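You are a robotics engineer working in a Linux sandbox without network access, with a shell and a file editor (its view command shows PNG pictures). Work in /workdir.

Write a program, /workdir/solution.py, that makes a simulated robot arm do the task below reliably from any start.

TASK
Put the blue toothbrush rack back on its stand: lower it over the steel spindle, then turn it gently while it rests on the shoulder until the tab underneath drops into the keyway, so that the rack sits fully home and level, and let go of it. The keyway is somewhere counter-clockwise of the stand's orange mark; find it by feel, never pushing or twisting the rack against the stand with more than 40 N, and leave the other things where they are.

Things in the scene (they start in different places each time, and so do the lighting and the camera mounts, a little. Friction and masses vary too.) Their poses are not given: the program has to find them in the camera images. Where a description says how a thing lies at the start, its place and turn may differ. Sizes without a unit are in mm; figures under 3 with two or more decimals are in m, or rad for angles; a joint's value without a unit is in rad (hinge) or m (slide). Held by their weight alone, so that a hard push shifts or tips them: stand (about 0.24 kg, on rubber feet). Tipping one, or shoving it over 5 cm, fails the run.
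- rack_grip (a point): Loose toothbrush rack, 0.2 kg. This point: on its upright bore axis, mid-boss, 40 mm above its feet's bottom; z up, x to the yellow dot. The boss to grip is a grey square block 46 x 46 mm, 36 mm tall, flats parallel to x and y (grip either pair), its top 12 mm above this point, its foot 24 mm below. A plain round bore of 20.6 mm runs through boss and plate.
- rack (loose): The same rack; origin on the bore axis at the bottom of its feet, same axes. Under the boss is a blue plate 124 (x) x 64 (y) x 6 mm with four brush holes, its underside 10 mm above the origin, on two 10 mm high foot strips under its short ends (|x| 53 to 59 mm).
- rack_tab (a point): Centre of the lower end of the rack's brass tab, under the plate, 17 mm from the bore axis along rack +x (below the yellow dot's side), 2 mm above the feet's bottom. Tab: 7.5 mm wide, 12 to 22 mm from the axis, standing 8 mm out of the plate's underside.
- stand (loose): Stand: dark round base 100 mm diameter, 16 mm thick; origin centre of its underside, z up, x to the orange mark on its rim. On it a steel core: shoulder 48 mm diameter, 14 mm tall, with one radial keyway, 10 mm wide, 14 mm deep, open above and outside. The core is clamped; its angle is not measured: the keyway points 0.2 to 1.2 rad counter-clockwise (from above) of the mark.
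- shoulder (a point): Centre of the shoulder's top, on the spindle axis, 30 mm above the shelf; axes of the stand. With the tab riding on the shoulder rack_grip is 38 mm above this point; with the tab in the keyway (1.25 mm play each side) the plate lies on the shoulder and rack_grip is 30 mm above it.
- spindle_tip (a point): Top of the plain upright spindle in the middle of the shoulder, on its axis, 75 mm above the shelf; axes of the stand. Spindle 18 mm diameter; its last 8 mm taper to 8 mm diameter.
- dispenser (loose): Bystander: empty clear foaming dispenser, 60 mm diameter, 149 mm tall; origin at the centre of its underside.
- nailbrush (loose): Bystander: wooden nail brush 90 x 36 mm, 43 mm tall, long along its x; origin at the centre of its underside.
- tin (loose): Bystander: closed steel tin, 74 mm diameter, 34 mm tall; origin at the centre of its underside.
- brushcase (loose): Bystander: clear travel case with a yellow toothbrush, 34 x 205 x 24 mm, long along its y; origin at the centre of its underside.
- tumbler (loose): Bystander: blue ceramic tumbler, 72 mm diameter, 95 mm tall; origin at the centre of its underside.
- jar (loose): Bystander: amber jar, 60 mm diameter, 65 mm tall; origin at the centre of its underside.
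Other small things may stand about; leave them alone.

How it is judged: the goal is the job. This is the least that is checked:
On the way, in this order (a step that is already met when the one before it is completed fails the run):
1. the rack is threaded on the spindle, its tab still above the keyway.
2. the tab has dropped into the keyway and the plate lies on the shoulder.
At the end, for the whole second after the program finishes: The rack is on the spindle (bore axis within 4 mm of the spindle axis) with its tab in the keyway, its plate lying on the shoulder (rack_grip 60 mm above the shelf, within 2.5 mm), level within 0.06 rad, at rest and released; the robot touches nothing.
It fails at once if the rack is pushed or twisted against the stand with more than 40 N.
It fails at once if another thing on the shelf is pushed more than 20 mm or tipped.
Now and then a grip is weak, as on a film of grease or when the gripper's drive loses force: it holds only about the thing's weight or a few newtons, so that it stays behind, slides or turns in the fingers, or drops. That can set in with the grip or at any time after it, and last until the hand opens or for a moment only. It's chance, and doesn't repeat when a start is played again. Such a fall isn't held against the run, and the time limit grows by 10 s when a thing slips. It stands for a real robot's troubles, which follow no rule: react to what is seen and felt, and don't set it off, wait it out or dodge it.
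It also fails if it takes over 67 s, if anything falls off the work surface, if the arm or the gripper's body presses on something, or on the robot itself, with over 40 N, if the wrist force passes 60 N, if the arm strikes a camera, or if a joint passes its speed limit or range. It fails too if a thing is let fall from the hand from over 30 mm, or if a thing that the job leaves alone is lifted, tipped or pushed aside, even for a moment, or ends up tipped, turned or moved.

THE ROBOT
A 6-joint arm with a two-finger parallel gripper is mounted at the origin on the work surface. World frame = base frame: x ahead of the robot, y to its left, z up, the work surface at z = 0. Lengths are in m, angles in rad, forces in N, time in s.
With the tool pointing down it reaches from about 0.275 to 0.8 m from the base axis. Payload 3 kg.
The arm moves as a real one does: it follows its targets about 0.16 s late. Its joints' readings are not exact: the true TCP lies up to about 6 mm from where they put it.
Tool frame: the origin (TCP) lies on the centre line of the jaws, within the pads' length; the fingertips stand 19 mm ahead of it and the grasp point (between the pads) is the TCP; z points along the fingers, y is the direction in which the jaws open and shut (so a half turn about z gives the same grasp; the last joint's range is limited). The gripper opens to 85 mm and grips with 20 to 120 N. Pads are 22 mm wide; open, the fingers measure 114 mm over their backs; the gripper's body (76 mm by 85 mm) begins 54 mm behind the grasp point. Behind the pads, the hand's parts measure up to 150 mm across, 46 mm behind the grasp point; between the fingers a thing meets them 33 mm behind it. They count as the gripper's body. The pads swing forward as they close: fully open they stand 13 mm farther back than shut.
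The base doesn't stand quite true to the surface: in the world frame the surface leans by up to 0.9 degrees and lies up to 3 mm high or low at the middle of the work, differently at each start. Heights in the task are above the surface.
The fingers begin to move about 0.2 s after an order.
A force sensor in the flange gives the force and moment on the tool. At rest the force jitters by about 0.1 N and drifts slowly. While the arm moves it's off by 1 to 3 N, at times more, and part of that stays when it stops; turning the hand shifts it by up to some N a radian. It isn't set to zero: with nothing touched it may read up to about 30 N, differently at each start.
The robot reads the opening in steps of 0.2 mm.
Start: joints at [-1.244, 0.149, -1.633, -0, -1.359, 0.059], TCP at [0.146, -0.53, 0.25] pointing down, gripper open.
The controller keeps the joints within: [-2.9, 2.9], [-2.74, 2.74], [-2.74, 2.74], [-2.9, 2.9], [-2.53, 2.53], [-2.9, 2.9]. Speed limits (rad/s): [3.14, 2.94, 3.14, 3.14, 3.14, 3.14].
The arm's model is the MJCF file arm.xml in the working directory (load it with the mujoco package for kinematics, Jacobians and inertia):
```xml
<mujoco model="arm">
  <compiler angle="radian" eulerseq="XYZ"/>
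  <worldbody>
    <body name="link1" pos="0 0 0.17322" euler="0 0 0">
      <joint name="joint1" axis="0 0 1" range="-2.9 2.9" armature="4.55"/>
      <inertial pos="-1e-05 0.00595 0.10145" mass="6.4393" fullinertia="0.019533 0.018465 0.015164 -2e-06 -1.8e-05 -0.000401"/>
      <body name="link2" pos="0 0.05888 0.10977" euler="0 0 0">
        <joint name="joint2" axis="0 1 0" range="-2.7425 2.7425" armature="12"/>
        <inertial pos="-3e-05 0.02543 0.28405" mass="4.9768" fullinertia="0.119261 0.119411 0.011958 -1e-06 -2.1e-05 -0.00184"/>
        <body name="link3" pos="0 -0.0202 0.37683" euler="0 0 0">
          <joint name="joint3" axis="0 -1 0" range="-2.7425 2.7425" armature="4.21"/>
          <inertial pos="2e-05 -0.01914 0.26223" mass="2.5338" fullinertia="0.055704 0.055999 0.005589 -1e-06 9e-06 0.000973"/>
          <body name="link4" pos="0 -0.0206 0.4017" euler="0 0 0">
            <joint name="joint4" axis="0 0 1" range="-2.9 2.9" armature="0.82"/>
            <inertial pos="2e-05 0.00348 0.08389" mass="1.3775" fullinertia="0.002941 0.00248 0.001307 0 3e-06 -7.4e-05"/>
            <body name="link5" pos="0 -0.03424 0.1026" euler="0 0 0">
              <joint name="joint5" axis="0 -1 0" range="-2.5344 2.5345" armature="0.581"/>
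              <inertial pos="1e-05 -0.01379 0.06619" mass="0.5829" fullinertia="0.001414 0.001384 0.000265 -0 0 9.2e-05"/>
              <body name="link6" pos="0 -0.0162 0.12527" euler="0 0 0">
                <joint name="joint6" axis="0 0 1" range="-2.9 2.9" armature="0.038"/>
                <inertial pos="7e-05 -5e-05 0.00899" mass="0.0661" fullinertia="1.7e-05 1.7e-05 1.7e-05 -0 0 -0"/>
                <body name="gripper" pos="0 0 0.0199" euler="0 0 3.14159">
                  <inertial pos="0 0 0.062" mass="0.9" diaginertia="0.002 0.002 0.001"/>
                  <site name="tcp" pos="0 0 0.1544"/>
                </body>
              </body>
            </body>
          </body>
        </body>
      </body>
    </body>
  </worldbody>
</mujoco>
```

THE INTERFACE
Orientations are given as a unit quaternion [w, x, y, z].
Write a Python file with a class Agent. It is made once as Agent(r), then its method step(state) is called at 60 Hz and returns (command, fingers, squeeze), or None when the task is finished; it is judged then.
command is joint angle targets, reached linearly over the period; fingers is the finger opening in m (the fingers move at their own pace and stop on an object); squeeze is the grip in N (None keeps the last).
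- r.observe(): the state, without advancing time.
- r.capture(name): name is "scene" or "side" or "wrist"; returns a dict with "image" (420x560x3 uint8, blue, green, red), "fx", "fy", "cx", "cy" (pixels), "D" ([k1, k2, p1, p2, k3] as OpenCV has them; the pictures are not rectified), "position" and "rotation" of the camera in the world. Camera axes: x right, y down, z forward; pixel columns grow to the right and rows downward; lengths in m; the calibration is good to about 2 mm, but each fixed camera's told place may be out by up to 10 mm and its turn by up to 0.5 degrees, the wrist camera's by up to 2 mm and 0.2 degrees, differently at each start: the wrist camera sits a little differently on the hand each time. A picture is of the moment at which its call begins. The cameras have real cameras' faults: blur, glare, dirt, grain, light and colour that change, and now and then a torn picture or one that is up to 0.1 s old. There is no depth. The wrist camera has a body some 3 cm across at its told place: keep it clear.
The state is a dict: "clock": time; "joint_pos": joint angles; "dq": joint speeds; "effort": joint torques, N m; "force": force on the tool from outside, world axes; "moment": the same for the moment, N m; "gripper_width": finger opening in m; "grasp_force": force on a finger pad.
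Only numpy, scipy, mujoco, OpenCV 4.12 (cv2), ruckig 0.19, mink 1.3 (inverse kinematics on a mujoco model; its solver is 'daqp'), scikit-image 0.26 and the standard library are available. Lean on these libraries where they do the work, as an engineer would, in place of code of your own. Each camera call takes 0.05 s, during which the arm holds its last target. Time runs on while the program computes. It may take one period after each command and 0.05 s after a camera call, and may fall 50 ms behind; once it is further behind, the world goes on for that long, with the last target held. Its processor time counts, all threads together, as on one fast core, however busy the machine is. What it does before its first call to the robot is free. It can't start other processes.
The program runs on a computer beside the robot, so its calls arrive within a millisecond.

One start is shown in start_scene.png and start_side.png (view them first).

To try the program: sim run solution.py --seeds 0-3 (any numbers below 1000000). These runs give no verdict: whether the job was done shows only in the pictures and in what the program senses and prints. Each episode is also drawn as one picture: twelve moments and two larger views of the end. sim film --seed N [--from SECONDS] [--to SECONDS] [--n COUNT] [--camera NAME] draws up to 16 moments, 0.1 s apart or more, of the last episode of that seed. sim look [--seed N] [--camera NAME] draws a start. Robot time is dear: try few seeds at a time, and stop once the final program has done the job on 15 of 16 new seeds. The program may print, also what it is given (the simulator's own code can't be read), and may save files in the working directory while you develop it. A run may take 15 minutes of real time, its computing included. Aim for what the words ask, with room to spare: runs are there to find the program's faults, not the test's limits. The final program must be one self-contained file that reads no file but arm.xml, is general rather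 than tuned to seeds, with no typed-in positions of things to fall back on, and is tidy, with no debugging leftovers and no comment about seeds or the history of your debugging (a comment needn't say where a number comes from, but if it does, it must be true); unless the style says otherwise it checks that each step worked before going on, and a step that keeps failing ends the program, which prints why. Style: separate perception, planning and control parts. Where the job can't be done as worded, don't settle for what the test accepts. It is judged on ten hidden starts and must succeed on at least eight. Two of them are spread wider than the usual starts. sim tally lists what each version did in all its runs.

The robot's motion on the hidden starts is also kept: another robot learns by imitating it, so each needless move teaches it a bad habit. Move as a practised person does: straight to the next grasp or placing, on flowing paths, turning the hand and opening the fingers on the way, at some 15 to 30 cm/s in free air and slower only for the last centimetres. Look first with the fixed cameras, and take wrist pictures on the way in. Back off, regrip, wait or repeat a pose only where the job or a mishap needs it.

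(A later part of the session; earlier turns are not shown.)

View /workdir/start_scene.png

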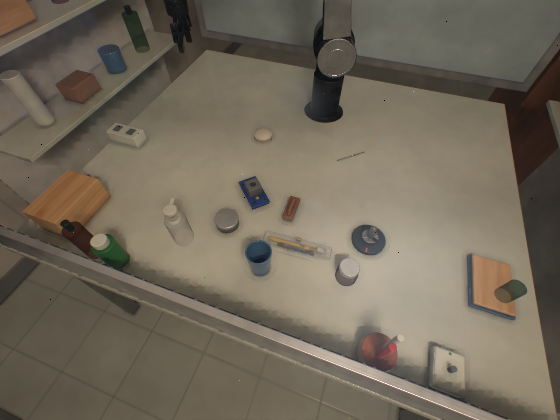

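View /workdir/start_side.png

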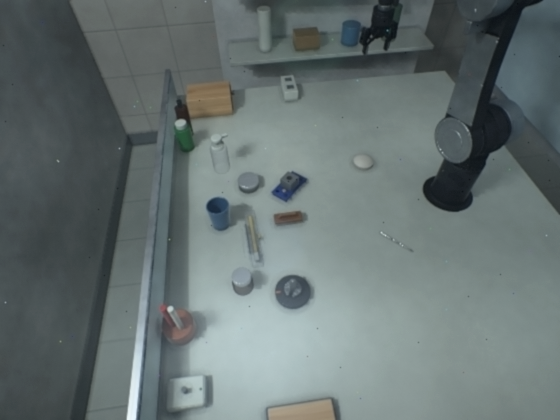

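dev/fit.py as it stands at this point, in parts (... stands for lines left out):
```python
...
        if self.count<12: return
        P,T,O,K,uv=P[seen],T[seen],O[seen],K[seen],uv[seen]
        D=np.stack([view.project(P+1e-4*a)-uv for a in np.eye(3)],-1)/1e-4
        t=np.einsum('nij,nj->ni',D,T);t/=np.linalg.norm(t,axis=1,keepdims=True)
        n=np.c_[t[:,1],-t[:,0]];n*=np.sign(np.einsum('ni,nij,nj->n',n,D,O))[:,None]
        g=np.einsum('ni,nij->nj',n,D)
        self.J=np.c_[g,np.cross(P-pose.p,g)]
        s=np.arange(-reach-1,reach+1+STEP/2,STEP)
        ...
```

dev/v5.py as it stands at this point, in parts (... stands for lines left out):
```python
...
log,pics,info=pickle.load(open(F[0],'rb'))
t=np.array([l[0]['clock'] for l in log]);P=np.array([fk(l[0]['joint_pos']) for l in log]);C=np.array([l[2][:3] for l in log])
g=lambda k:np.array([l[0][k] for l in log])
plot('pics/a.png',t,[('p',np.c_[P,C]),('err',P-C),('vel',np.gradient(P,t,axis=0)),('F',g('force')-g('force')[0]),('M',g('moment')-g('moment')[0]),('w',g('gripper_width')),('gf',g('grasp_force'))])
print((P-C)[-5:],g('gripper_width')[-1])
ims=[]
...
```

```bash
cd /workdir; cat > solution.py <<'E'
"""Put the toothbrush rack back on its stand and find the keyway by feel.

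Perception  finds rack and stand with the fixed cameras, then fits their edges in wrist pictures.
Planning    picks the grasp and turns rack poses into hand poses.
Control     makes smooth motion and the force-guided moves on the spindle.
Job         runs the steps, checks each one and recovers from a slipping grip.
"""
from collections import deque
from dataclasses import dataclass

import cv2
import mink
import mujoco
import numpy as np
from ruckig import InputParameter, Ruckig, Synchronization, Trajectory
from scipy.spatial.transform import Rotation

cv2.setNumThreads(1)

# ======================================================================================
# Geometry (m, rad)
# ======================================================================================

PLATE = np.array([[-0.062, -0.032, 0.010], [0.062, 0.032, 0.016]])  # boxes in the rack's frame
BOSS = np.array([[-0.023, -0.023, 0.016], [0.023, 0.023, 0.052]])
BOSS_WIDTH = 0.046
BORE_RADIUS = 0.0103
GRIP_HEIGHT = 0.040
DOT_OFFSET = 0.032
TAB_OFFSET = 0.017

BASE_RADIUS, BASE_TOP = 0.050, 0.016
SHOULDER_RADIUS, SHOULDER_TOP = 0.024, 0.030
SPINDLE = np.array([[-0.010, -0.010, 0.031], [0.010, 0.010, 0.076]])
KEYWAY_RANGE = (0.2, 1.2)

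# Height of the rack's origin over the stand's when ...
TIP_HEIGHT = 0.065    # ... the spindle's tip is level with the mouth of the bore,
RIDE_HEIGHT = 0.028   # ... the tab rides on the shoulder,
HOME_HEIGHT = 0.020   # ... the plate lies on the shoulder.

TALLEST_BYSTANDER = 0.149
FINGERTIP = 0.019

DOWN = np.diag([1.0, -1.0, -1.0])
X, Y, Z = np.eye(3)


def rot_z(angle):
    c, s = np.cos(angle), np.sin(angle)
    return np.array([[c, -s, 0.0], [s, c, 0.0], [0.0, 0.0, 1.0]])


def wrap(angle):
    return (angle + np.pi) % (2 * np.pi) - np.pi


@dataclass
class Pose:
    p: np.ndarray
    R: np.ndarray

    @staticmethod
    def level(x, y, z, yaw):
        return Pose(np.array([x, y, z]), rot_z(yaw))

    def __matmul__(self, other):
        return Pose(self.p + self.R @ other.p, self.R @ other.R)

    def inverse(self):
        return Pose(-self.R.T @ self.p, self.R.T)

    def apply(self, points):
        return points @ self.R.T + self.p

    def local(self, points):
        return (points - self.p) @ self.R

    def moved(self, twist):
        """This pose shifted by twist[:3] and turned about its own origin by twist[3:]."""
        return Pose(self.p + twist[:3], cv2.Rodrigues(twist[3:])[0] @ self.R)

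    def minus(self, other):
        """The twist that moves `other` to this pose."""
        return np.concatenate([self.p - other.p, Rotation.from_matrix(self.R @ other.R.T).as_rotvec()])

    @property
    def yaw(self):
        return np.arctan2(self.R[1, 0], self.R[0, 0])

    @property
    def tilt(self):
        return np.arccos(min(abs(self.R[2, 2]), 1.0))


class Failure(Exception):
    """The job cannot go on."""


class Setback(Exception):
    """A step did not work; the rack has to be gripped afresh."""


# ======================================================================================
# Perception
# ======================================================================================

class View:
    """One picture with its camera model."""

    def __init__(self, shot):
        self.image = shot["image"]
        self.pose = Pose(np.array(shot["position"], float),
                         Rotation.from_quat(shot["rotation"], scalar_first=True).as_matrix())
        self.focal = np.array([shot["fx"], shot["fy"]])
        self.centre = np.array([shot["cx"], shot["cy"]])
        self.distortion = np.array(shot["D"], float)
        self.level = float(np.median(self.image[80:280:8, 100:460:8])) + 5
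        self.smooth = cv2.GaussianBlur(self.image.astype(np.float32), (5, 5), 0.6)
        self.screens = []  # (pose, boxes) of what hides the scene in this picture

    def project(self, points):
        p = self.pose.local(points)
        depth = np.maximum(p[..., 2], 1e-3)
        x, y = np.clip(p[..., 0] / depth, -1.2, 1.2), np.clip(p[..., 1] / depth, -0.9, 0.9)
        k1, k2, p1, p2, k3 = self.distortion
        r2 = x * x + y * y
        radial = 1 + r2 * (k1 + r2 * (k2 + r2 * k3))
        u = x * radial + 2 * p1 * x * y + p2 * (r2 + 2 * x * x)
        v = y * radial + p1 * (r2 + 2 * y * y) + 2 * p2 * x * y
        return np.stack([u, v], -1) * self.focal + self.centre

    def sees(self, points, screens=()):
        uv = self.project(points)
        height, width = self.image.shape[:2]
        seen = ((uv > 4) & (uv < [width - 5, height - 5])).all(1)
        for frame, boxes in [*self.screens, *screens]:
            seen &= ~hidden(frame.local(self.pose.p), frame.local(points), boxes)
        return seen

    def colours(self, points):
        return sample(self.smooth, self.project(points))

    def pixels_per_metre(self, point):
        return self.focal[0] / np.linalg.norm(point - self.pose.p)


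def sample(image, uv):
    return cv2.remap(image, uv.astype(np.float32), None, cv2.INTER_LINEAR, borderMode=cv2.BORDER_REPLICATE)


def hidden(eye, points, boxes):
    """Which sight lines from eye to points pass through one of the boxes."""
    boxes = np.asarray(boxes)
    ray = points - eye
    ray = np.where(np.abs(ray) < 1e-9, 1e-9, ray)[:, None]
    a, b = (boxes[:, 0] - eye) / ray, (boxes[:, 1] - eye) / ray
    enter, leave = np.minimum(a, b).max(2), np.maximum(a, b).min(2)
    return ((enter < leave) & (enter < 1) & (leave > 0)).any(1)


def grown(box, margin):
    return box + [[-margin], [margin]]


def hand_boxes(opening):
    """Boxes, in the tool frame, round the parts of the hand that the wrist camera sees."""
    half = opening / 2
    finger = np.array([[[-0.013, half - 0.002, -0.025], [0.013, half + 0.012, FINGERTIP]],
                       [[-0.016, half - 0.002, -0.070], [0.016, 0.075, -0.020]],
                       [[-0.021, half - 0.012, -0.080], [0.021, 0.075, -0.040]]])
    palm = [[-0.040, -0.045, -0.110], [0.040, 0.045, -0.080]]
    return np.concatenate([finger, np.sort(finger * [1, -1, 1], axis=1), [palm]])


RACK_BOXES = np.array([grown(PLATE, 0.003), grown(BOSS, 0.003)])

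# ---- edge models: points, tangents, outward directions and what lies on the inner side ----

BLUE, NOT_BLUE, DARK, LIGHT, ANY = range(5)


def line_edge(middle, along, half_length, outward, count, kind):
    steps = np.linspace(-0.88, 0.88, count)[:, None] * half_length
    rest = np.concatenate([along, outward, [kind]])
    return np.hstack([middle + steps * along, np.tile(rest, (count, 1))])


def circle_edge(radius, height, count, kind):
    angle = np.arange(count) * 2 * np.pi / count
    out = np.stack([np.cos(angle), np.sin(angle), 0 * angle], 1)
    return np.hstack([out * radius + Z * height, np.cross(Z, out), out, np.full((count, 1), kind)])


def rack_edges(eye):
    """Outline of plate and boss and the bore's rim, seen from `eye` in the rack's frame."""
    plate, boss = [], [circle_edge(BORE_RADIUS, BOSS[1, 2], 20, DARK)]
    for axis, count in ((0, 16), (1, 22)):
        along = np.eye(3)[1 - axis]
        for out in (np.eye(3)[axis], -np.eye(3)[axis]):
            facing = eye @ out > PLATE[1, axis]
            middle = out * PLATE[1, axis] + Z * PLATE[0 if facing else 1, 2]
            plate.append(line_edge(middle, along, min(PLATE[1, 1 - axis], 0.057), out, count, BLUE))
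            facing = eye @ out > BOSS[1, axis]
            middle = out * BOSS[1, axis] + Z * BOSS[0 if facing else 1, 2]
            boss.append(line_edge(middle, along, BOSS[1, 1 - axis], out, 8, NOT_BLUE if facing else ANY))
    plate = np.vstack(plate)
    return np.vstack([plate[~hidden(eye, plate[:, :3], [grown(BOSS, 0.002)])], *boss])


def stand_edges(eye):
    """Outline of the base and the shoulder's rim, seen from `eye` in the stand's frame."""
    base = circle_edge(BASE_RADIUS, BASE_TOP, 72, DARK)
    base[((eye - base[:, :3]) * base[:, 6:9]).sum(1) > 0, 2] = 0.0
    edges = np.vstack([base, circle_edge(SHOULDER_RADIUS, SHOULDER_TOP, 24, LIGHT)])
    return edges[~hidden(eye, edges[:, :3], [SPINDLE])]


class EdgeScan:
    """How strongly the picture shows each model edge at offsets along its normal."""

    STEP = 0.5  # pixels

    def __init__(self, view, pose, edges, reach):
        points, kind = pose.apply(edges[:, :3]), edges[:, 9].astype(int)
        uv = view.project(points)
        slope = np.moveaxis(view.project(points + 1e-4 * np.eye(3)[:, None]) - uv, 0, -1) / 1e-4
        tangent = np.einsum("nij,nj->ni", slope, edges[:, 3:6] @ pose.R.T)
        tangent /= np.linalg.norm(tangent, axis=1, keepdims=True) + 1e-9
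        normal = tangent[:, ::-1] * [1, -1]
        normal *= np.sign(np.einsum("ni,nij,nj->n", normal, slope, edges[:, 6:9] @ pose.R.T))[:, None]
        shift = np.einsum("ni,nij->nj", normal, slope)
        self.jacobian = np.hstack([shift, np.cross(points - pose.p, shift)])  # pixels per twist

        steps = np.arange(-reach - 1, reach + 1.1, self.STEP)
        lines = uv[:, None] + steps[:, None] * normal[:, None]
        colour = sum(sample(view.smooth, lines + side * tangent[:, None]) for side in (-0.8, 0.8))
        b, g, r = np.moveaxis(colour[:, 4:] - colour[:, :-4], 2, 0) / (2 * view.level)
        grey, blue = (b + g + r) / 3, b - (g + r) / 2
        strength = np.choose(kind[:, None], [-blue, blue, grey, -grey, np.maximum(abs(grey), abs(blue))])
        self.strength = np.maximum(strength, 0)
        self.offsets = steps[2:-2]
        self.rows = np.arange(len(edges))

    def best_of(self, twists):
        """The twist that lays the most model points on edges."""
        columns = ((twists @ self.jacobian.T - self.offsets[0]) / self.STEP + 0.5).astype(int)
        votes = cv2.blur(self.strength / (self.strength + 0.15), (3, 1))
        return twists[votes[self.rows, columns.clip(0, len(self.offsets) - 1)].sum(1).argmax()]

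    def nearest_edges(self):
        """Sub-pixel offset and weight of the edge closest to each model point."""
        s, i, last = self.strength, self.rows, len(self.offsets) - 2
        j = (s * np.exp(-0.5 * (self.offsets / 2.5) ** 2)).argmax(1).clip(1, last)
        for _ in range(2):
            j = (j + np.where(s[i, j + 1] > s[i, j], 1, np.where(s[i, j - 1] > s[i, j], -1, 0))).clip(1, last)
        a, b, c = s[i, j - 1], s[i, j], s[i, j + 1]
        peak = (b >= a) & (b >= c) & (b > 0.03)
        fraction = 0.5 * (a - c) / np.minimum(a - 2 * b + c, -1e-6)
        return self.offsets[j] + peak * fraction * self.STEP, peak * b / (b + 0.08)


@dataclass
class Fit:
    pose: Pose
    covariance: np.ndarray
    matched: int   # model points that lie on an edge
    share: float   # their share of the visible points


def search_grid(*axes):
    """All sums of twists along the axes, each given as (largest twist, number of steps)."""
    steps = np.meshgrid(*[np.linspace(-1, 1, count) for _, count in axes], indexing="ij")
    return np.stack(steps, -1).reshape(-1, len(axes)) @ np.array([twist for twist, _ in axes], float)


def shift(vector):
    return np.concatenate([vector, np.zeros(3)])


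def turn(vector):
    return np.concatenate([np.zeros(3), vector])


def fit_model(view, model, guess, spread, searches=(), screens=()):
    """Fit a model's edges near `guess`, trusted to `spread` (6 sigmas). None if out of sight."""

    def visible_edges(pose):
        edges = model(pose.local(view.pose.p))
        return edges[view.sees(pose.apply(edges[:, :3]), screens)]

    pose, edges = guess, visible_edges(guess)
    for twists in searches:
        if len(edges) < 16:
            return None
        travel = np.linalg.norm(twists[-1, :3]) + 0.06 * np.linalg.norm(twists[-1, 3:])
        scan = EdgeScan(view, pose, edges, int(2 + travel * view.pixels_per_metre(pose.p)))
        pose = pose.moved(scan.best_of(twists))
        edges = visible_edges(pose)
    if len(edges) < 16:
        return None

    # The seventh unknown is a swelling of the whole outline, as blur and glare cause it.
    prior = np.diag(1 / np.square([*spread, 0.3]))
    for _ in range(2):
        scan = EdgeScan(view, pose, edges, 4)
        offsets, weights = scan.nearest_edges()
        jacobian = np.hstack([scan.jacobian, np.ones((len(edges), 1))])
        pull = prior @ np.append(pose.minus(guess), 0.0)
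        step = np.zeros(7)
        for scale in (2.0, 1.2, 0.8, 0.8):
            w = weights / (1 + ((offsets - jacobian @ step) / scale) ** 2) ** 2
            information = jacobian.T @ (jacobian * w[:, None]) + prior
            step = np.linalg.solve(information, jacobian.T @ (w * offsets) - pull)
        pose = pose.moved(step[:6])
    matched = (weights > 0) & (np.abs(offsets - jacobian @ step) < 1.0)
    return Fit(pose, np.linalg.inv(information)[:6, :6], int(matched.sum()), matched.mean())


# ---- the yellow dot and the orange mark ----

def dot_evidence(view, rack):
    """Positive if the yellow dot is on the +x side of this rack pose, negative if on the other."""

    def yellowness(points):
        b, g, r = view.colours(rack.apply(points)[None])[0].T
        return ((r + g) / 2 - b) / (b + g + r + 10)

    spot = np.array([[0, 0, 0], [1, 0, 0], [-1, 0, 0], [0, 1, 0], [0, -1, 0]]) * 0.002
    plate = np.array([[x, y, PLATE[1, 2]] for x in (-0.05, 0.05) for y in (-0.003, 0.003)]
                     + [[x, y, PLATE[1, 2]] for x in (-0.031, 0.031) for y in (-0.022, 0.022)])
    boss = [(rack, [grown(BOSS, 0.002)])]
    plate = plate[view.sees(rack.apply(plate), boss)]
    if len(plate) < 2:
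        return 0.0
    blue, evidence = min(np.median(yellowness(plate)), -0.05), 0.0
    for side in (1, -1):
        points = spot + [side * DOT_OFFSET, 0, PLATE[1, 2]]
        seen = view.sees(rack.apply(points), boss)
        evidence += side * (np.clip(0.6 - yellowness(points) / blue, -0.4, 1.0) * seen).mean()
    return evidence * (view.pixels_per_metre(rack.p) / 1000) ** 2


def find_mark(view, stand, screens=()):
    """Direction of the orange mark from the stand's axis, and how clearly it shows (0 if not)."""
    angles = np.arange(180) * 2 * np.pi / 180
    ring = np.stack([np.cos(angles), np.sin(angles), 0 * angles], 1)
    points = stand.p + Z * BASE_TOP + np.array([0.037, 0.040, 0.043])[:, None, None] * ring
    seen = view.sees(points.reshape(-1, 3), screens).reshape(3, -1).all(0)
    if seen.sum() < 20:
        return 0.0, 0.0
    b, _, r = view.colours(points).mean(0).T / view.level
    orange = (r - b - np.median((r - b)[seen])) * seen
    around = (orange.argmax() + np.arange(-9, 10)) % 180
    peak = orange.max()
    if peak < 0.06 or not seen[around[3:-3]].all() or np.delete(orange, around).max() > 0.6 * peak:
        return 0.0, 0.0
    weights = np.maximum(orange[around] - 0.4 * peak, 0)
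    return np.arctan2(weights @ ring[around, 1], weights @ ring[around, 0]), peak


# ---- finding things anywhere on the surface ----

CELL = 0.003
MAP = np.stack(np.meshgrid(np.arange(0.18, 0.86, CELL), np.arange(-0.57, 0.57, CELL), [BASE_TOP],
                           indexing="ij"), -1)[:, :, 0]


def top_view(view):
    """The picture laid on the map, as a ratio to the colour of the surface round about."""
    top = view.colours(MAP)
    small = cv2.resize(top, None, fx=0.25, fy=0.25, interpolation=cv2.INTER_AREA).astype(np.uint8)
    surface = cv2.resize(cv2.medianBlur(small, 21), top.shape[1::-1])
    return (top + 3) / (surface + np.float32(3))


def template_axes(radius):
    steps = np.arange(-round(radius / CELL), round(radius / CELL) + 1) * CELL
    return np.meshgrid(steps, steps, indexing="ij")


def contrast_template(inside, outside):
    return (inside / inside.sum() - outside / outside.sum()).astype(np.float32)


def plate_template(yaw):
    x, y = template_axes(0.084)
    u, v = abs(x * np.cos(yaw) + y * np.sin(yaw)), abs(y * np.cos(yaw) - x * np.sin(yaw))
    border = (u < 0.076) & (v < 0.046) & ((u > 0.064) | (v > 0.034))
    return contrast_template((u > 0.026) & (u < 0.062) & (v < 0.032), border | (np.maximum(u, v) < 0.016))


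def base_template():
    radius = np.hypot(*template_axes(0.069))
    return contrast_template((radius > 0.032) & (radius < 0.047), (radius > 0.056) & (radius < 0.068))


PLATE_TEMPLATES = [(yaw, plate_template(yaw)) for yaw in np.arange(24) * np.pi / 24]
BASE_TEMPLATE = base_template()


def peaks(score, count, radius):
    score = score.copy()
    for _ in range(count):
        i, j = np.unravel_index(score.argmax(), score.shape)
        yield i, j, score[i, j]
        cv2.circle(score, (int(j), int(i)), int(radius / CELL), -1.0, -1)


def rack_candidates(tops):
    """(score, pose) of the places that look most like the blue plate, best first."""
    b, g, r = np.moveaxis(np.array(tops), -1, 0)
    blue = np.clip((b - 1.25 * g + 0.25 * np.minimum(r, g)) / (b + g + 0.15) / 0.3, 0, 1).mean(0)
    half, slack = len(PLATE_TEMPLATES[0][1]) // 2, 14
    padded = np.pad(blue, half + slack)
    found = []
    for i, j, _ in peaks(cv2.blur(blue, (31, 31)), 3, 0.09):
        window = padded[i:i + 2 * (half + slack) + 1, j:j + 2 * (half + slack) + 1]
        scores = np.array([cv2.matchTemplate(window, t, cv2.TM_CCORR) for _, t in PLATE_TEMPLATES])
        k, di, dj = np.unravel_index(scores.argmax(), scores.shape)
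        x, y = MAP[i, j, :2] + (np.array([di, dj]) - slack) * CELL
        found.append((scores.max(), Pose.level(x, y, 0.0, PLATE_TEMPLATES[k][0])))
    return sorted(found, key=lambda item: -item[0])


def stand_candidates(tops, rack):
    """(score, pose) of the places that look most like the dark base."""
    scores = []
    for top in tops:
        dark = np.clip((1 - np.maximum.reduce(cv2.split(top))) / 0.6, 0, 1)
        scores.append(cv2.dilate(cv2.filter2D(dark, -1, BASE_TEMPLATE), np.ones((3, 3))))
    score = cv2.GaussianBlur(np.mean(scores, 0), (0, 0), 1)
    score[np.linalg.norm(MAP[..., :2] - rack.p[:2], axis=2) < 0.07] = 0
    return [(value, Pose.level(*MAP[i, j, :2], 0.0, 0.0)) for i, j, value in peaks(score, 3, 0.06)]


class Estimate:
    """Kalman estimate of the pose of a thing that stands still."""

    def __init__(self, pose, spread):
        self.pose = pose
        self.covariance = np.diag(np.square(spread))
        self.sightings = 0
        self.eye = None

    def spread(self):
        return np.sqrt(np.diag(self.covariance))

    def update(self, fit, eye):
        # The arm's readings are off by different amounts in different places,
        # so a picture counts for less the farther the camera has moved since.
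        moved = 0.0 if self.eye is None else np.linalg.norm(eye - self.eye)
        self.covariance += np.diag([(0.015 * moved) ** 2] * 3 + [(0.02 * moved) ** 2] * 3)
        self.eye = eye
        error = fit.pose.minus(self.pose)
        total = self.covariance + fit.covariance + np.diag([0.0003 ** 2] * 3 + [0.003 ** 2] * 3)
        if error @ np.linalg.solve(total, error) > 30:
            self.covariance *= 3
            return False
        gain = self.covariance @ np.linalg.inv(total)
        self.pose = self.pose.moved(gain @ error)
        self.covariance = self.covariance - gain @ self.covariance
        self.sightings += 1
        return True


class Perception:
    """What is known of the rack, lying or held, and of the stand."""

    WIDE = search_grid((shift(0.02 * X), 17), (shift(0.02 * Y), 17), (turn(0.12 * Z), 5))
    WIDE_ROUND = search_grid((shift(0.02 * X), 25), (shift(0.02 * Y), 25))
    NARROW = search_grid((shift(0.004 * X), 9), (shift(0.004 * Y), 9), (shift(0.006 * Z), 5))
    UPRIGHT = (0.015, 0.015, 0.008, 0.015, 0.015, 0.15)
    LEANING = (0.02, 0.02, 0.02, 0.2, 0.2, 0.2)

    def __init__(self):
        self.rack = self.stand = None
        self.rack_spread = self.UPRIGHT
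        self.dot = 0.0
        self.mark_sum = np.zeros(2)
        self.held = None            # the rack's pose in the tool frame
        self.held_doubt = None      # a pose that disagrees with it, seen once
        self.held_misses = 0

    @property
    def mark(self):
        return np.arctan2(self.mark_sum[1], self.mark_sum[0])

    def survey(self, views):
        """Find rack and stand in pictures from the fixed cameras."""
        tops = [top_view(view) for view in views]
        return self._survey_rack(views, tops) and self._survey_stand(views, tops)

    def _survey_rack(self, views, tops):
        score, guess = rack_candidates(tops)[0]
        spread = (0.015, 0.015, 0.001, 0.005, 0.005, 0.15)
        fits = [(view, fit_model(view, rack_edges, guess, spread, [self.WIDE])) for view in views]
        fits = [(view, fit) for view, fit in fits if fit and fit.share > 0.5]
        if score < 0.12 or not fits:
            return False
        pose = guess.moved(np.mean([fit.pose.minus(guess) for _, fit in fits], 0))
        self.rack, self.dot = Estimate(pose, self.UPRIGHT), 0.0
        self._note_dot(sum(dot_evidence(view, fit.pose) for view, fit in fits))
        return True

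    def _survey_stand(self, views, tops):
        spread = (0.015, 0.015, 0.001, 0.001, 0.001, 0.001)
        best = 0.45
        for score, guess in stand_candidates(tops, self.rack.pose):
            fits = [(view, fit_model(view, stand_edges, guess, spread, [self.WIDE_ROUND])) for view in views]
            fits = [(view, fit) for view, fit in fits if fit]
            marks = [find_mark(view, fit.pose) for view, fit in fits]
            mark = sum(clarity * rot_z(angle)[:2, 0] for angle, clarity in marks)
            score += min(2 * np.linalg.norm(mark), 0.4)
            if score > best and np.any(mark):
                best, self.mark_sum = score, 0.1 * mark
                pose = Pose(np.mean([fit.pose.p for _, fit in fits], 0), np.eye(3))
                self.stand = Estimate(pose, (0.012, 0.012, 0.006, 0.005, 0.005, 0.001))
        return self.stand is not None

    def _note_dot(self, evidence):
        self.dot += evidence
        if self.dot < 0:
            self.rack.pose = self.rack.pose @ Pose.level(0, 0, 0, np.pi)
            self.dot = -self.dot

    def see_rack(self, view):
        """Refine the pose of the rack where it lies."""
        sure = self.rack.spread()[:2].max() < 0.002
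        searches = [self.NARROW] if sure else [self.WIDE, self.NARROW]
        fit = fit_model(view, rack_edges, self.rack.pose, self.rack_spread, searches)
        if fit and fit.matched >= 50 and fit.share > 0.6 and self.rack.update(fit, view.pose.p):
            self._note_dot(dot_evidence(view, fit.pose))

    def see_stand(self, view, rack):
        """Refine the stand's place and the direction of its mark; `rack` may hide part of it."""
        screens = [(rack, RACK_BOXES)]
        sure = self.stand.spread()[:2].max() < 0.002
        searches = [] if sure else [self.WIDE_ROUND, self.NARROW]
        spread = (0.015, 0.015, 0.015, 0.005, 0.005, 0.001)
        fit = fit_model(view, stand_edges, self.stand.pose, spread, searches, screens)
        if fit and fit.matched >= (18 if sure else 30) and fit.share > 0.6 and self.stand.update(fit, view.pose.p):
            angle, clarity = find_mark(view, fit.pose, screens)
            self.mark_sum += clarity * rot_z(angle)[:2, 0]

    def take_hold(self, hand):
        self.held = hand.inverse() @ self.rack.pose
        self.held_doubt, self.held_misses = None, 0

    def see_held(self, view, hand):
        """Follow the rack in the fingers. A jump is believed when two pictures agree on it."""
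        def good(fit):
            return fit and fit.matched >= 30 and fit.share > 0.6

        def close(a, b):
            error = a.minus(b)
            return np.linalg.norm(error[:3]) < 0.002 and np.linalg.norm(error[3:]) < 0.04

        guess = hand @ (self.held_doubt or self.held)
        fit = fit_model(view, rack_edges, guess, (0.004, 0.004, 0.004, 0.03, 0.03, 0.03))
        if not good(fit) or fit.share < 0.75:
            across, jaws, along = hand.R.T
            slides = search_grid((shift(0.008 * across), 13), (shift(0.016 * along), 17), (turn(0.2 * jaws), 7))
            wide = fit_model(view, rack_edges, guess, self.LEANING, [slides, slides / 3])
            if good(wide) and (not good(fit) or wide.matched > fit.matched + 5):
                fit = wide
        if not good(fit):
            self.held_misses += 1
            return
        seen, self.held_misses = hand.inverse() @ fit.pose, 0
        if close(seen, self.held):
            self.held, self.held_doubt = self.held.moved(0.4 * seen.minus(self.held)), None
        elif self.held_doubt and np.linalg.norm(seen.p - self.held.p) >= 0.5 * np.linalg.norm(
                self.held_doubt.p - self.held.p) and (seen.p - self.held.p) @ (self.held_doubt.p - self.held.p) > 0:
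            self.held, self.held_doubt = seen, None
        else:
            self.held_doubt = seen

    def refind_rack(self, wrist, fixed, guesses):
        """Find the rack after it has slipped: near one of the guesses, or else anywhere."""
        def best_fit(starts):
            tilts = search_grid((shift(0.012 * Z), 7), (turn(0.15 * X), 7), (turn(0.15 * Y), 7))
            fits = [fit_model(wrist, rack_edges, start, self.LEANING, [self.WIDE, tilts, self.NARROW])
                    for start in starts]
            fits = [fit for fit in fits if fit and fit.matched >= 45 and fit.share > 0.68]
            return max(fits, key=lambda fit: fit.share, default=None)

        fit = best_fit(guesses)
        if fit is None and fixed:
            score, place = rack_candidates([top_view(view) for view in fixed])[0]
            if score < 0.08:
                return False
            leans = [np.zeros(6)] + [shift(0.02 * Z) + turn(0.35 * side * axis)
                                     for axis in place.R.T[:2] for side in (1, -1)]
            fit = best_fit([place.moved(lean) for lean in leans])
            self.rack, self.rack_spread, self.dot = Estimate(place, self.LEANING), self.LEANING, 0.0
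            if fit is None:
                return True
        if fit is None:
            return False
        self.rack, self.rack_spread = Estimate(fit.pose, self.LEANING), self.LEANING
        self.rack.update(fit, wrist.pose.p)
        self._note_dot(dot_evidence(wrist, fit.pose))
        return True


# ======================================================================================
# Planning
# ======================================================================================

WRIST_RANGE = 2.7        # of the last joint, with a margin
CLEARANCE = 0.016        # over the tallest bystander
APPROACH_OPENING = 0.068
SWEEP = (-0.02, KEYWAY_RANGE[1] + 0.2)  # of the tab, counter-clockwise from the mark


def hand_pose(coords):
    """Hand coordinates are x, y, z, the yaw (not wrapped) and two tilts from pointing down."""
    tilt = cv2.Rodrigues(np.array([coords[4], coords[5], 0.0]))[0]
    return Pose(np.array(coords[:3]), rot_z(coords[3]) @ tilt @ DOWN)


def hand_coords(pose, near_yaw):
    w, x, y, z = Rotation.from_matrix(pose.R @ DOWN).as_quat(scalar_first=True)
    yaw = near_yaw + wrap(2 * np.arctan2(z, w) - near_yaw)
    tilt = Rotation.from_matrix(rot_z(-yaw) @ pose.R @ DOWN).as_rotvec()
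    return np.array([*pose.p, yaw, *tilt[:2]])


def levelled(pose, tolerance):
    """The pose without its tilt, if that is no more than the cameras' error."""
    if pose.tilt > tolerance:
        return pose
    return Pose(pose.p, rot_z(pose.yaw) @ (DOWN if pose.R[2, 2] < 0 else np.eye(3)))


def bearing(point):
    return np.arctan2(point[1], point[0])


def grasp_coords(rack, near_yaw):
    """The hand on the pair of the boss's flats that is nearest to a yaw."""
    rack = levelled(rack, 0.04)
    quarters = np.round(wrap(near_yaw - rack.yaw) / (np.pi / 2))
    return hand_coords(rack @ Pose(Z * GRIP_HEIGHT, rot_z(quarters * np.pi / 2) @ DOWN), near_yaw)


def placing_yaw(stand, mark, grip_turn):
    """The hand's yaw with the tab at the start of the sweep; None if the wrist can't finish it."""
    middle = bearing(stand.p) + wrap(mark + grip_turn + np.mean(SWEEP) - bearing(stand.p))
    half = (SWEEP[1] - SWEEP[0]) / 2
    return middle - half if abs(middle - bearing(stand.p)) + half < WRIST_RANGE else None


def choose_grasp_yaw(rack, stand, mark, hand_yaw):
    """The grasp that needs the least turning and leaves the wrist room for the sweep."""
    options = []
    for quarters in range(4):
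        pick = bearing(rack.p) + wrap(rack.yaw + quarters * np.pi / 2 - bearing(rack.p))
        place = placing_yaw(stand, mark, quarters * np.pi / 2)
        if place is not None and abs(pick - bearing(rack.p)) < WRIST_RANGE:
            hides_stand = quarters % 2 == 0  # the plate's long end is then under the camera
            options.append((0.5 * abs(pick - hand_yaw) + abs(place - pick) + 1.5 * hides_stand, pick))
    return min(options)[1]


def holding_coords(rack_goal, held, near_yaw):
    """The hand that brings the held rack to a pose. The mouth of the bore is put exactly."""
    mouth = Pose(Z * PLATE[0, 2], np.eye(3))
    return hand_coords(rack_goal @ mouth @ levelled(held @ mouth, 0.04).inverse(), near_yaw)


def on_spindle(rack, stand):
    return np.linalg.norm(rack.p[:2] - stand.p[:2]) < 0.008 and rack.p[2] - stand.p[2] < TIP_HEIGHT - 0.01


# ======================================================================================
# Control
# ======================================================================================

PERIOD = 1 / 60
LAG = 0.16
SPEED, CLIMB_SPEED, TURN_SPEED = 0.28, 0.22, 1.7
ACROSS = [0, 1, 3, 4, 5]  # the hand coordinates other than height


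class Profile:
    """Jerk-limited motion of some coordinates to a target that may change on the way."""

    def __init__(self, position, acceleration):
        self.ruckig, self.path = Ruckig(len(position)), Trajectory(len(position))
        self.input = InputParameter(len(position))
        self.input.synchronization = Synchronization.Phase
        self.input.max_acceleration = acceleration
        self.input.max_jerk = [6 * a for a in acceleration]
        self.input.max_velocity = acceleration
        self.place(position)

    def place(self, position, velocity=None):
        rest = [0.0] * len(position)
        self.input.current_position = self.input.target_position = list(position)
        self.input.current_velocity = rest if velocity is None else list(velocity)
        self.input.current_acceleration = self.input.target_velocity = rest
        self.remaining = 0.0

    def aim(self, target, speed, end_velocity=None):
        self.input.target_position, self.input.max_velocity = list(target), list(speed)
        self.input.target_velocity = [0.0] * len(target) if end_velocity is None else list(end_velocity)
        self.ruckig.calculate(self.input, self.path)
        self.remaining = self.path.duration

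    def advance(self, seconds):
        self.ruckig.calculate(self.input, self.path)
        state = self.path.at_time(min(seconds, self.path.duration))
        self.input.current_position, self.input.current_velocity, self.input.current_acceleration = state
        self.remaining = max(self.path.duration - seconds, 0.0)
        return state[0]

    def stopping_point(self):
        position, velocity = np.array(self.input.current_position), np.array(self.input.current_velocity)
        return position + velocity * (0.1 + np.abs(velocity / np.array(self.input.max_acceleration)).max() / 2)


class Arm:
    """Kinematics, the commanded hand coordinates, the fingers and the force sensor."""

    def __init__(self):
        model = mujoco.MjModel.from_xml_path("arm.xml")
        self.measured, self.commanded = mink.Configuration(model), mink.Configuration(model)
        self.task = mink.FrameTask("tcp", "site", position_cost=1.0, orientation_cost=0.5)
        self.state = self.hand = self.coords = self.across = self.height = None
        self.opening, self.squeeze = APPROACH_OPENING, None
        self.wrenches = deque(maxlen=12)
        self.zero = np.zeros((2, 3))

    def sense(self, state):
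        self.state = state
        self.measured.update(np.array(state["joint_pos"]))
        tcp = self.measured.data.site("tcp")
        self.hand = Pose(tcp.xpos.copy(), tcp.xmat.reshape(3, 3).copy())
        self.wrenches.append(np.array([state["force"], state["moment"]]) @ self.hand.R)
        if self.coords is None:
            self.commanded.update(self.measured.q)
            self.coords = hand_coords(self.hand, bearing(self.hand.p))
            self.across = Profile(self.coords[ACROSS], [0.7, 0.7, 4.0, 2.0, 2.0])
            self.height = Profile(self.coords[2:3], [0.8])

    @property
    def clock(self):
        return self.state["clock"]

    def tare(self):
        """The sensor's offset turns with the hand, so it is kept in the tool frame."""
        self.zero = np.mean(self.wrenches, 0)

    def wrench(self):
        """Force and moment since the tare, in world axes."""
        return (np.mean(list(self.wrenches)[-2:], 0) - self.zero) @ self.hand.R.T

    def aim_across(self, goal):
        way = np.abs(goal[:2] - self.coords[:2])
        speed = SPEED * np.maximum(way / max(np.linalg.norm(way), 1e-6), 0.25)
        self.across.aim(goal[ACROSS], [*speed, TURN_SPEED, 0.8, 0.8])

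    def aim_height(self, z, speed=CLIMB_SPEED, end_velocity=0.0):
        self.height.aim([z], [speed], [end_velocity])

    def brake(self):
        self.across.aim(self.across.stopping_point(), [SPEED, SPEED, TURN_SPEED, 0.8, 0.8])
        self.aim_height(self.height.stopping_point()[0])

    def glide(self, periods=1.0):
        """The next command along the profiles."""
        self.coords[ACROSS] = self.across.advance(periods * PERIOD)
        self.coords[2:3] = self.height.advance(periods * PERIOD)
        return self._command()

    def put(self, coords):
        """A command set directly, for moves guided by force."""
        self.coords = coords
        self.across.place(coords[ACROSS])
        self.height.place(coords[2:3])
        return self._command()

    def _command(self):
        pose = hand_pose(self.coords)
        self.task.set_target(mink.SE3.from_rotation_and_translation(mink.SO3.from_matrix(pose.R), pose.p))
        for _ in range(2):
            self.commanded.integrate_inplace(mink.solve_ik(self.commanded, [self.task], 1.0, "daqp", 1e-7), 1.0)
        return self.commanded.q.copy(), self.opening, self.squeeze


class Touch:
    """Force-guided motion of the held rack on the spindle: yield sideways, press lightly, turn."""

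    PRESS = 6.0            # N
    PRESS_GAIN = 0.0006    # m/s per N
    YIELD_GAIN = 0.003     # m/s per N
    LEVER = 0.19           # from the sensor down to the bore

    def __init__(self, arm, held):
        self.arm, self.held = arm, held
        rack = hand_pose(arm.coords) @ held @ Pose(Z * PLATE[0, 2], np.eye(3))
        self.xy, self.z, self.yaw = rack.p[:2].copy(), rack.p[2] - PLATE[0, 2], rack.yaw
        self.sink = 0.0

    @property
    def load(self):
        return self.arm.wrench()[0, 2]

    @property
    def twist(self):
        return self.arm.wrench()[1, 2]

    @property
    def height(self):
        return (self.arm.hand @ self.held).p[2]

    def side_force(self):
        """Taken from the moment, which drifts far less than the force does."""
        force, moment = self.arm.wrench()
        tab = TAB_OFFSET * rot_z(self.yaw)[:, 0]
        moment = moment - np.cross(tab, Z * max(force[2], 0.0))
        return np.array([-moment[1], moment[0]]) / self.LEVER

    def stop_sinking(self):
        """Take back the way that the command is ahead of the arm."""
        self.z += self.sink * LAG
        self.sink = 0.0

    def step(self, sink, turn_rate=0.0, side_slack=0.8):
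        side = self.side_force()
        size = np.linalg.norm(side)
        if size > side_slack:
            self.xy += side / size * min(self.YIELD_GAIN * (size - side_slack), 0.012) * PERIOD
        self.sink += (sink - self.sink) * PERIOD / LAG
        self.z -= sink * PERIOD
        self.yaw += turn_rate * PERIOD
        return self.arm.put(holding_coords(Pose.level(*self.xy, self.z, self.yaw), self.held, self.arm.coords[3]))

    def press(self, turn_rate=0.0):
        sink = np.clip(self.PRESS_GAIN * (self.PRESS - self.load), -0.01, 0.01)
        return self.step(sink, turn_rate, side_slack=2.5)


# ======================================================================================
# The job
# ======================================================================================

SQUEEZE = 30.0
BLEND = 0.5            # s by which one leg of a path overlaps the next
THREAD_SPEED = 0.025
LANDING_SPEED = 0.005
SWEEP_SPEED = 0.35
MAX_GRIPS = 5


class Job:
    """The steps of the task, written as generators of commands."""

    def __init__(self, robot, arm):
        self.robot, self.arm, self.eyes = robot, arm, Perception()
        self.mount = None       # the wrist camera in the tool frame
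        self.last_look = -1.0
        self.grip = None        # the rack in the tool frame when it was gripped

    def run(self):
        self.survey()
        for _ in range(MAX_GRIPS):
            try:
                yield from self.pick()
                if not on_spindle(self.eyes.rack.pose, self.eyes.stand.pose):
                    yield from self.carry()
                touch = Touch(self.arm, self.eyes.held)
                yield from self.thread(touch)
                home = yield from self.find_keyway(touch)
                yield from self.let_go(home)
                return
            except Setback as setback:
                print(f"{self.arm.clock:.1f} s: {setback}")
                yield from self.recover()
        raise Failure(f"the rack was not home after {MAX_GRIPS} grips")

    # ---- looking ----

    def fixed_views(self):
        return [View(self.robot.capture(name)) for name in ("scene", "side")]

    def survey(self):
        for _ in range(4):
            if self.eyes.survey(self.fixed_views()):
                self.mount = self.arm.hand.inverse() @ View(self.robot.capture("wrist")).pose
                return
        raise Failure("the fixed cameras do not show both the rack and the stand with its mark")

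    def wrist_view(self):
        """A wrist picture and the hand's pose at its moment."""
        view = View(self.robot.capture("wrist"))
        hand = view.pose @ self.mount.inverse()
        view.screens = [(hand, hand_boxes(self.arm.state["gripper_width"]))]
        self.last_look = self.arm.clock
        return view, hand

    def look_at_rack(self):
        self.eyes.see_rack(self.wrist_view()[0])

    def look_at_held(self):
        view, hand = self.wrist_view()
        self.eyes.see_held(view, hand)
        if self.eyes.held_misses >= 3:
            raise Setback("the rack is no longer seen in the fingers")
        return view, hand

    def look_at_both(self):
        view, hand = self.look_at_held()
        self.eyes.see_stand(view, hand @ self.eyes.held)

    def look_due(self, interval):
        unsure = self.eyes.held is not None and (self.eyes.held_doubt or self.eyes.held_misses)
        return self.arm.clock - self.last_look > (0.1 if unsure else interval)

    def check_width(self):
        if self.eyes.held is not None and self.arm.state["gripper_width"] < BOSS_WIDTH - 0.008:
            raise Setback("the rack has slipped out of the fingers")

    def slip(self):
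        """How far the boss has moved in the fingers since it was gripped."""
        error = self.eyes.held.minus(self.grip)
        return max(np.linalg.norm(error[:3]), 0.04 * np.linalg.norm(error[3:]))

    # ---- free motion ----

    def glide(self, look=None, interval=0.25):
        """One step along the profiles. The three periods of a picture are bridged evenly."""
        self.check_width()
        if look and self.look_due(interval):
            yield self.arm.glide(2.5)
            look()
            yield self.arm.glide(2.5)
        else:
            yield self.arm.glide()

    def wait(self, done, timeout):
        end = self.arm.clock + timeout
        while not done() and self.arm.clock < end:
            yield self.arm.glide()

    def pick(self):
        """Go to the rack, refining its pose on the way in, and grip the boss."""
        arm, eyes = self.arm, self.eyes
        arm.opening = APPROACH_OPENING
        cruise = TALLEST_BYSTANDER + CLEARANCE + FINGERTIP
        planned_for, yaw, climbing, descending = None, arm.coords[3], True, False
        deadline = arm.clock + 12.0
        while True:
            rack = eyes.rack.pose
            if planned_for is None or abs(wrap(rack.yaw - planned_for)) > 1.0:
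                yaw, planned_for = choose_grasp_yaw(rack, eyes.stand.pose, eyes.mark, arm.coords[3]), rack.yaw
            goal = grasp_coords(rack, yaw)
            away = np.linalg.norm(goal[:2] - arm.coords[:2])
            near = away < 0.03 and abs(goal[3] - arm.coords[3]) < 0.4
            climbing = climbing and not near and arm.coords[2] < cruise - 0.04
            if not climbing:
                arm.aim_across(goal)
            descending = (descending and away < 0.06) or near or (not climbing and arm.across.remaining < BLEND)
            lined_up = eyes.rack.sightings >= 2 and arm.across.remaining < 0.35
            between_fingers = arm.coords[2] < goal[2] + 0.04 and away < 0.008
            if not descending:
                arm.aim_height(cruise, CLIMB_SPEED if arm.coords[2] < cruise else 0.06)
            elif lined_up or between_fingers:
                arm.aim_height(goal[2])
                if arm.height.remaining < 0.02 and arm.across.remaining < 0.1:
                    break
            else:
                arm.aim_height(min(goal[2] + 0.06, cruise))
            if arm.clock > deadline:
                raise Failure("the wrist camera does not show the rack standing on its feet")
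            watching = away < 0.15 and (arm.coords[2] > goal[2] + 0.03 or eyes.rack.sightings < 2)
            yield from self.glide(self.look_at_rack if watching else None)

        arm.opening, arm.squeeze = 0.0, SQUEEZE
        yield from self.wait(lambda: False, 0.25)
        arm.tare()
        yield from self.wait(lambda: arm.state["grasp_force"] > 0.5 * SQUEEZE, 0.7)
        eyes.take_hold(arm.hand)
        if abs(arm.state["gripper_width"] - BOSS_WIDTH) > 0.005:
            raise Setback("the fingers did not close on the boss")
        self.grip = eyes.held

    def carry(self):
        """Lift the rack over the bystanders and bring it in over the spindle."""
        arm, eyes = self.arm, self.eyes
        cruise = TALLEST_BYSTANDER + CLEARANCE
        start = arm.coords[2]
        arm.aim_height(cruise + eyes.held.p[2])
        self.last_look = arm.clock + 0.2
        while arm.height.remaining > BLEND:
            yield from self.glide(self.look_at_held)
            if self.slip() > 0.005:
                yield from self.put_back(start)
                raise Setback("the rack slid in the fingers on lifting")

        yaw = placing_yaw(eyes.stand.pose, eyes.mark, wrap(arm.coords[3] - eyes.rack.pose.yaw))
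        yaw = arm.coords[3] if yaw is None else yaw
        descending, deadline = False, arm.clock + 10.0
        while True:
            x, y, z = eyes.stand.pose.p
            goal = holding_coords(Pose.level(x, y, z + TIP_HEIGHT + 0.012, eyes.mark + SWEEP[0]), eyes.held, yaw)
            arm.aim_across(goal)
            away = np.linalg.norm(goal[:2] - arm.coords[:2])
            descending = descending or (arm.across.remaining < BLEND and eyes.stand.sightings > 0)
            if not descending:
                arm.aim_height(cruise + eyes.held.p[2])
            elif arm.coords[2] > goal[2] + 0.002:
                arm.aim_height(goal[2], end_velocity=-THREAD_SPEED if arm.across.remaining < 0.4 else 0.0)
            elif arm.across.remaining < 0.25:
                return
            else:
                arm.aim_height(goal[2])
            if arm.clock > deadline:
                yield from self.put_back(start)
                raise Failure("the wrist camera does not show the stand")
            yield from self.glide(self.look_at_both, 0.2 if away < 0.2 else 0.4)

    def put_back(self, z):
        """Lower the hand until the rack stands where it was picked up."""
        raise NotImplementedError

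    # ---- on the stand ----

    def check_grip(self, touch, interval=0.35):
        self.check_width()
        if self.look_due(interval):
            self.look_at_held()
            if np.linalg.norm(self.eyes.held.p - touch.held.p) > 0.002:
                raise Setback("the rack slid in the fingers on the stand")

    def thread(self, touch):
        """Lower the rack over the spindle until its tab rests on the shoulder."""
        arm, floor = self.arm, self.eyes.stand.pose.p[2]
        while True:
            over = touch.z - floor
            if touch.height - floor > TIP_HEIGHT + 0.005:
                arm.tare()
            sink = np.clip(3.0 * (over - RIDE_HEIGHT - 0.002), LANDING_SPEED, THREAD_SPEED)
            if touch.load > 4.0:
                touch.stop_sinking()
                if touch.height - floor < RIDE_HEIGHT + 0.008:
                    return
                yield touch.press()
            elif over < HOME_HEIGHT - 0.01:
                raise Setback("the rack did not meet the shoulder")
            else:
                yield touch.step(sink)

    def find_keyway(self, touch):
        """Turn while the tab is felt on the shoulder; sink where it is not."""
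        ride, end = touch.height, touch.yaw + SWEEP[1] - SWEEP[0]
        rate = 0.0
        while touch.height > ride - 0.002:
            want = SWEEP_SPEED * np.clip((touch.load - 2.0) / 2.0, 0, 1)
            rate = min(want, rate + 1.5 * PERIOD)
            if touch.yaw > end:
                raise Failure("no keyway")
            yield touch.press(rate)
        while touch.load < 4.0:
            yield touch.step(0.008 if touch.z > ride - 0.007 else LANDING_SPEED)
        touch.stop_sinking()
        print("drop", ride - touch.height, "ride", ride - self.eyes.stand.pose.p[2], "turn", wrap(touch.yaw - self.eyes.mark))
        yield touch.press()
        return touch.height

    def let_go(self, home):
        arm = self.arm
        self.eyes.rack = Estimate(arm.hand @ self.eyes.held, Perception.UPRIGHT)
        arm.opening, self.eyes.held = APPROACH_OPENING, None
        yield from self.wait(lambda: arm.state["gripper_width"] > BOSS_WIDTH + 0.004, 1.0)
        arm.aim_height(arm.coords[2] + 0.06)
        while arm.height.remaining > 0:
            yield from self.glide(self.look_at_rack)
        print("final", self.eyes.rack.pose.p - self.eyes.stand.pose.p, self.eyes.rack.pose.p[2] - home, self.eyes.rack.pose.tilt, self.eyes.rack.sightings)

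    def recover(self):
        raise Failure("no recovery")
        yield


class Agent:
    def __init__(self, robot):
        self.arm = Arm()
        self.job = Job(robot, self.arm)
        self.commands = self.job.run()

    def step(self, state):
        self.arm.sense(state)
        try:
            return next(self.commands, None)
        except Failure as failure:
            print(f"Stopped at {state['clock']:.1f} s: {failure}")
            return None
E
cat > dev/log_tail.py <<'E'


import pickle, time, traceback, hashlib
_Agent = Agent
class _Robot:
    def __init__(s, r, a): s.r, s.a = r, a
    def observe(s): return s.r.observe()
    def capture(s, n):
        x = s.r.capture(n); s.a.pics.append((n, x, s.a.arm.state)); return x
class Agent(_Agent):
    def __init__(s, r):
        s.pics, s.log = [], []
        super().__init__(_Robot(r, s))
    def step(s, st):
        t = time.process_time()
        try: c = super().step(st)
        except Exception: traceback.print_exc(); print(traceback.format_exc()); c = None
        g = s.commands; names = []
        while g is not None and hasattr(g, 'gi_code'): names.append(g.gi_code.co_name); g = g.gi_yieldfrom
        e = s.job.eyes
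        s.log.append(dict(st=st, coords=s.arm.coords.copy(), hand=(s.arm.hand.p, s.arm.hand.R), w=s.arm.wrench(), ph=names[1] if len(names) > 1 else '',
                          rack=e.rack and (e.rack.pose.p, e.rack.pose.R), stand=e.stand and e.stand.pose.p, held=e.held and (e.held.p, e.held.R), mark=e.mark, cpu=time.process_time() - t))
        if c is None or st['clock'] > 60:
            n = hashlib.md5(s.pics[0][1]['position'].tobytes()).hexdigest()[:5]
            pickle.dump((s.log, s.pics), open('data/r_%s.pkl' % n, 'wb'))
            ph = [(l['ph'], round(l['st']['clock'], 1)) for i, l in enumerate(s.log) if i == 0 or l['ph'] != s.log[i - 1]['ph']]
            print('log', n, ' '.join('%s@%s' % p for p in ph))
            return None
        return c
E
cat > dev/go.sh <<'E'
cd /workdir; cat solution.py $2 dev/log_tail.py > dev/logged.py; sim run dev/logged.py --seeds $1
E
cat > dev/off.py <<'E'
import sys;sys.path.insert(0,'/workdir')
from solution import *
import pickle,glob,time
np.set_printoptions(precision=3,suppress=True,linewidth=170)
for f in sorted(glob.glob('data/p0_*')):
    d=pickle.load(open(f,'rb'))
    for k in (0,1):
        t=time.process_time();V=[View(d[n][k]) for n in ('scene','side')];e=Perception();ok=e.survey(V);t=time.process_time()-t
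        T=[top_view(v) for v in V]
        print(ok,e.rack.pose.p,'%.2f dot %.3f'%(e.rack.pose.yaw,e.dot),e.stand.pose.p,'mark %.2f %.3f'%(e.mark,np.linalg.norm(e.mark_sum)),np.array([s for s,_ in rack_candidates(T)]),np.array([s for s,_ in stand_candidates(T,e.rack.pose)]),'%.2f'%t)
arm=Arm();ims=[]
for f in sorted(glob.glob('data/p1_*'))[:2]:
    log,pics,info=pickle.load(open(f,'rb'))
    for p,st in (pics[10],pics[-1]):
        v=View(p);arm.sense(st)
        u,w=np.meshgrid(np.arange(560),np.arange(420));P=v.pose.apply(np.c_[(u.ravel()-v.centre[0])/v.focal[0],(w.ravel()-v.centre[1])/v.focal[1],np.ones(u.size)]*.4)
        m=hidden(arm.hand.local(v.pose.p),arm.hand.local(P),hand_boxes(st['gripper_width'])).reshape(420,560)
        im=v.image.copy();im[m,2]=im[m,2]//2+100;ims.append(im)
cv2.imwrite('pics/a.png',np.vstack([np.hstack(ims[:2]),np.hstack(ims[2:])]))
E
OMP_NUM_THREADS=1 python dev/off.py
```

View /workdir/pics/a.png

```text
True [ 0.492 -0.162  0.   ] 2.24 dot 0.134 [ 0.436  0.227 -0.   ] mark -0.34 0.055 [0.586 0.28  0.091] [0.828 0.361 0.354] 0.28
True [ 0.492 -0.162  0.   ] 2.24 dot 0.133 [ 0.436  0.227 -0.   ] mark -0.34 0.054 [0.583 0.281 0.092] [0.823 0.367 0.361] 0.25
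True [0.493 0.258 0.   ] -0.47 dot 0.179 [ 0.545 -0.195 -0.   ] mark -0.45 0.035 [0.321 0.144 0.11 ] [0.818 0.32  0.305] 0.23
True [0.493 0.258 0.   ] -0.47 dot 0.179 [ 0.545 -0.195 -0.   ] mark -0.45 0.035 [0.321 0.144 0.111] [0.817 0.325 0.301] 0.23
True [ 0.558 -0.187  0.   ] -0.77 dot 0.128 [ 0.572  0.264 -0.   ] mark -0.10 0.044 [0.534 0.243 0.098] [0.612 0.512 0.347] 0.23
True [ 0.558 -0.187  0.   ] -0.77 dot 0.128 [ 0.572  0.264 -0.   ] mark -0.10 0.044 [0.536 0.245 0.097] [0.618 0.529 0.343] 0.23
True [0.447 0.191 0.   ] -1.61 dot 0.153 [ 0.482 -0.047 -0.   ] mark 0.24 0.045 [0.495 0.194 0.091] [0.782 0.315 0.297] 0.25
True [0.448 0.191 0.   ] -1.61 dot 0.151 [ 0.482 -0.047 -0.   ] mark 0.23 0.050 [0.496 0.201 0.095] [0.817 0.324 0.313] 0.23
True [ 0.522 -0.278  0.   ] -1.44 dot 0.056 [ 0.585  0.242 -0.   ] mark -0.45 0.064 [0.458 0.314 0.108] [0.851 0.351 0.328] 0.22
True [ 0.521 -0.278  0.   ] -1.45 dot 0.056 [ 0.585  0.242 -0.   ] mark -0.45 0.058 [0.457 0.354 0.095] [0.85  0.352 0.326] 0.22
True [0.581 0.074 0.   ] 1.92 dot 0.161 [ 0.609 -0.086 -0.   ] mark -0.18 0.038 [0.345 0.176 0.104] [0.752 0.266 0.201] 0.22
True [0.581 0.074 0.   ] 1.92 dot 0.161 [ 0.609 -0.086 -0.   ] mark -0.17 0.030 [0.343 0.176 0.11 ] [0.746 0.267 0.195] 0.25
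True [0.563 0.267 0.   ] -2.46 dot 0.083 [ 0.477 -0.254  0.   ] mark -0.35 0.026 [0.498 0.259 0.187] [0.688 0.308 0.287] 0.23
True [0.563 0.267 0.   ] -2.46 dot 0.083 [ 0.477 -0.254  0.   ] mark -0.35 0.028 [0.502 0.247 0.188] [0.7   0.294 0.294] 0.22
True [ 0.467 -0.06   0.   ] 0.66 dot 0.099 [ 0.551  0.161 -0.   ] mark 0.32 0.057 [0.44  0.248 0.106] [0.878 0.342 0.336] 0.23
True [ 0.467 -0.06   0.   ] 0.65 dot 0.098 [ 0.551  0.161 -0.   ] mark 0.32 0.057 [0.445 0.249 0.104] [0.881 0.342 0.334] 0.22
```

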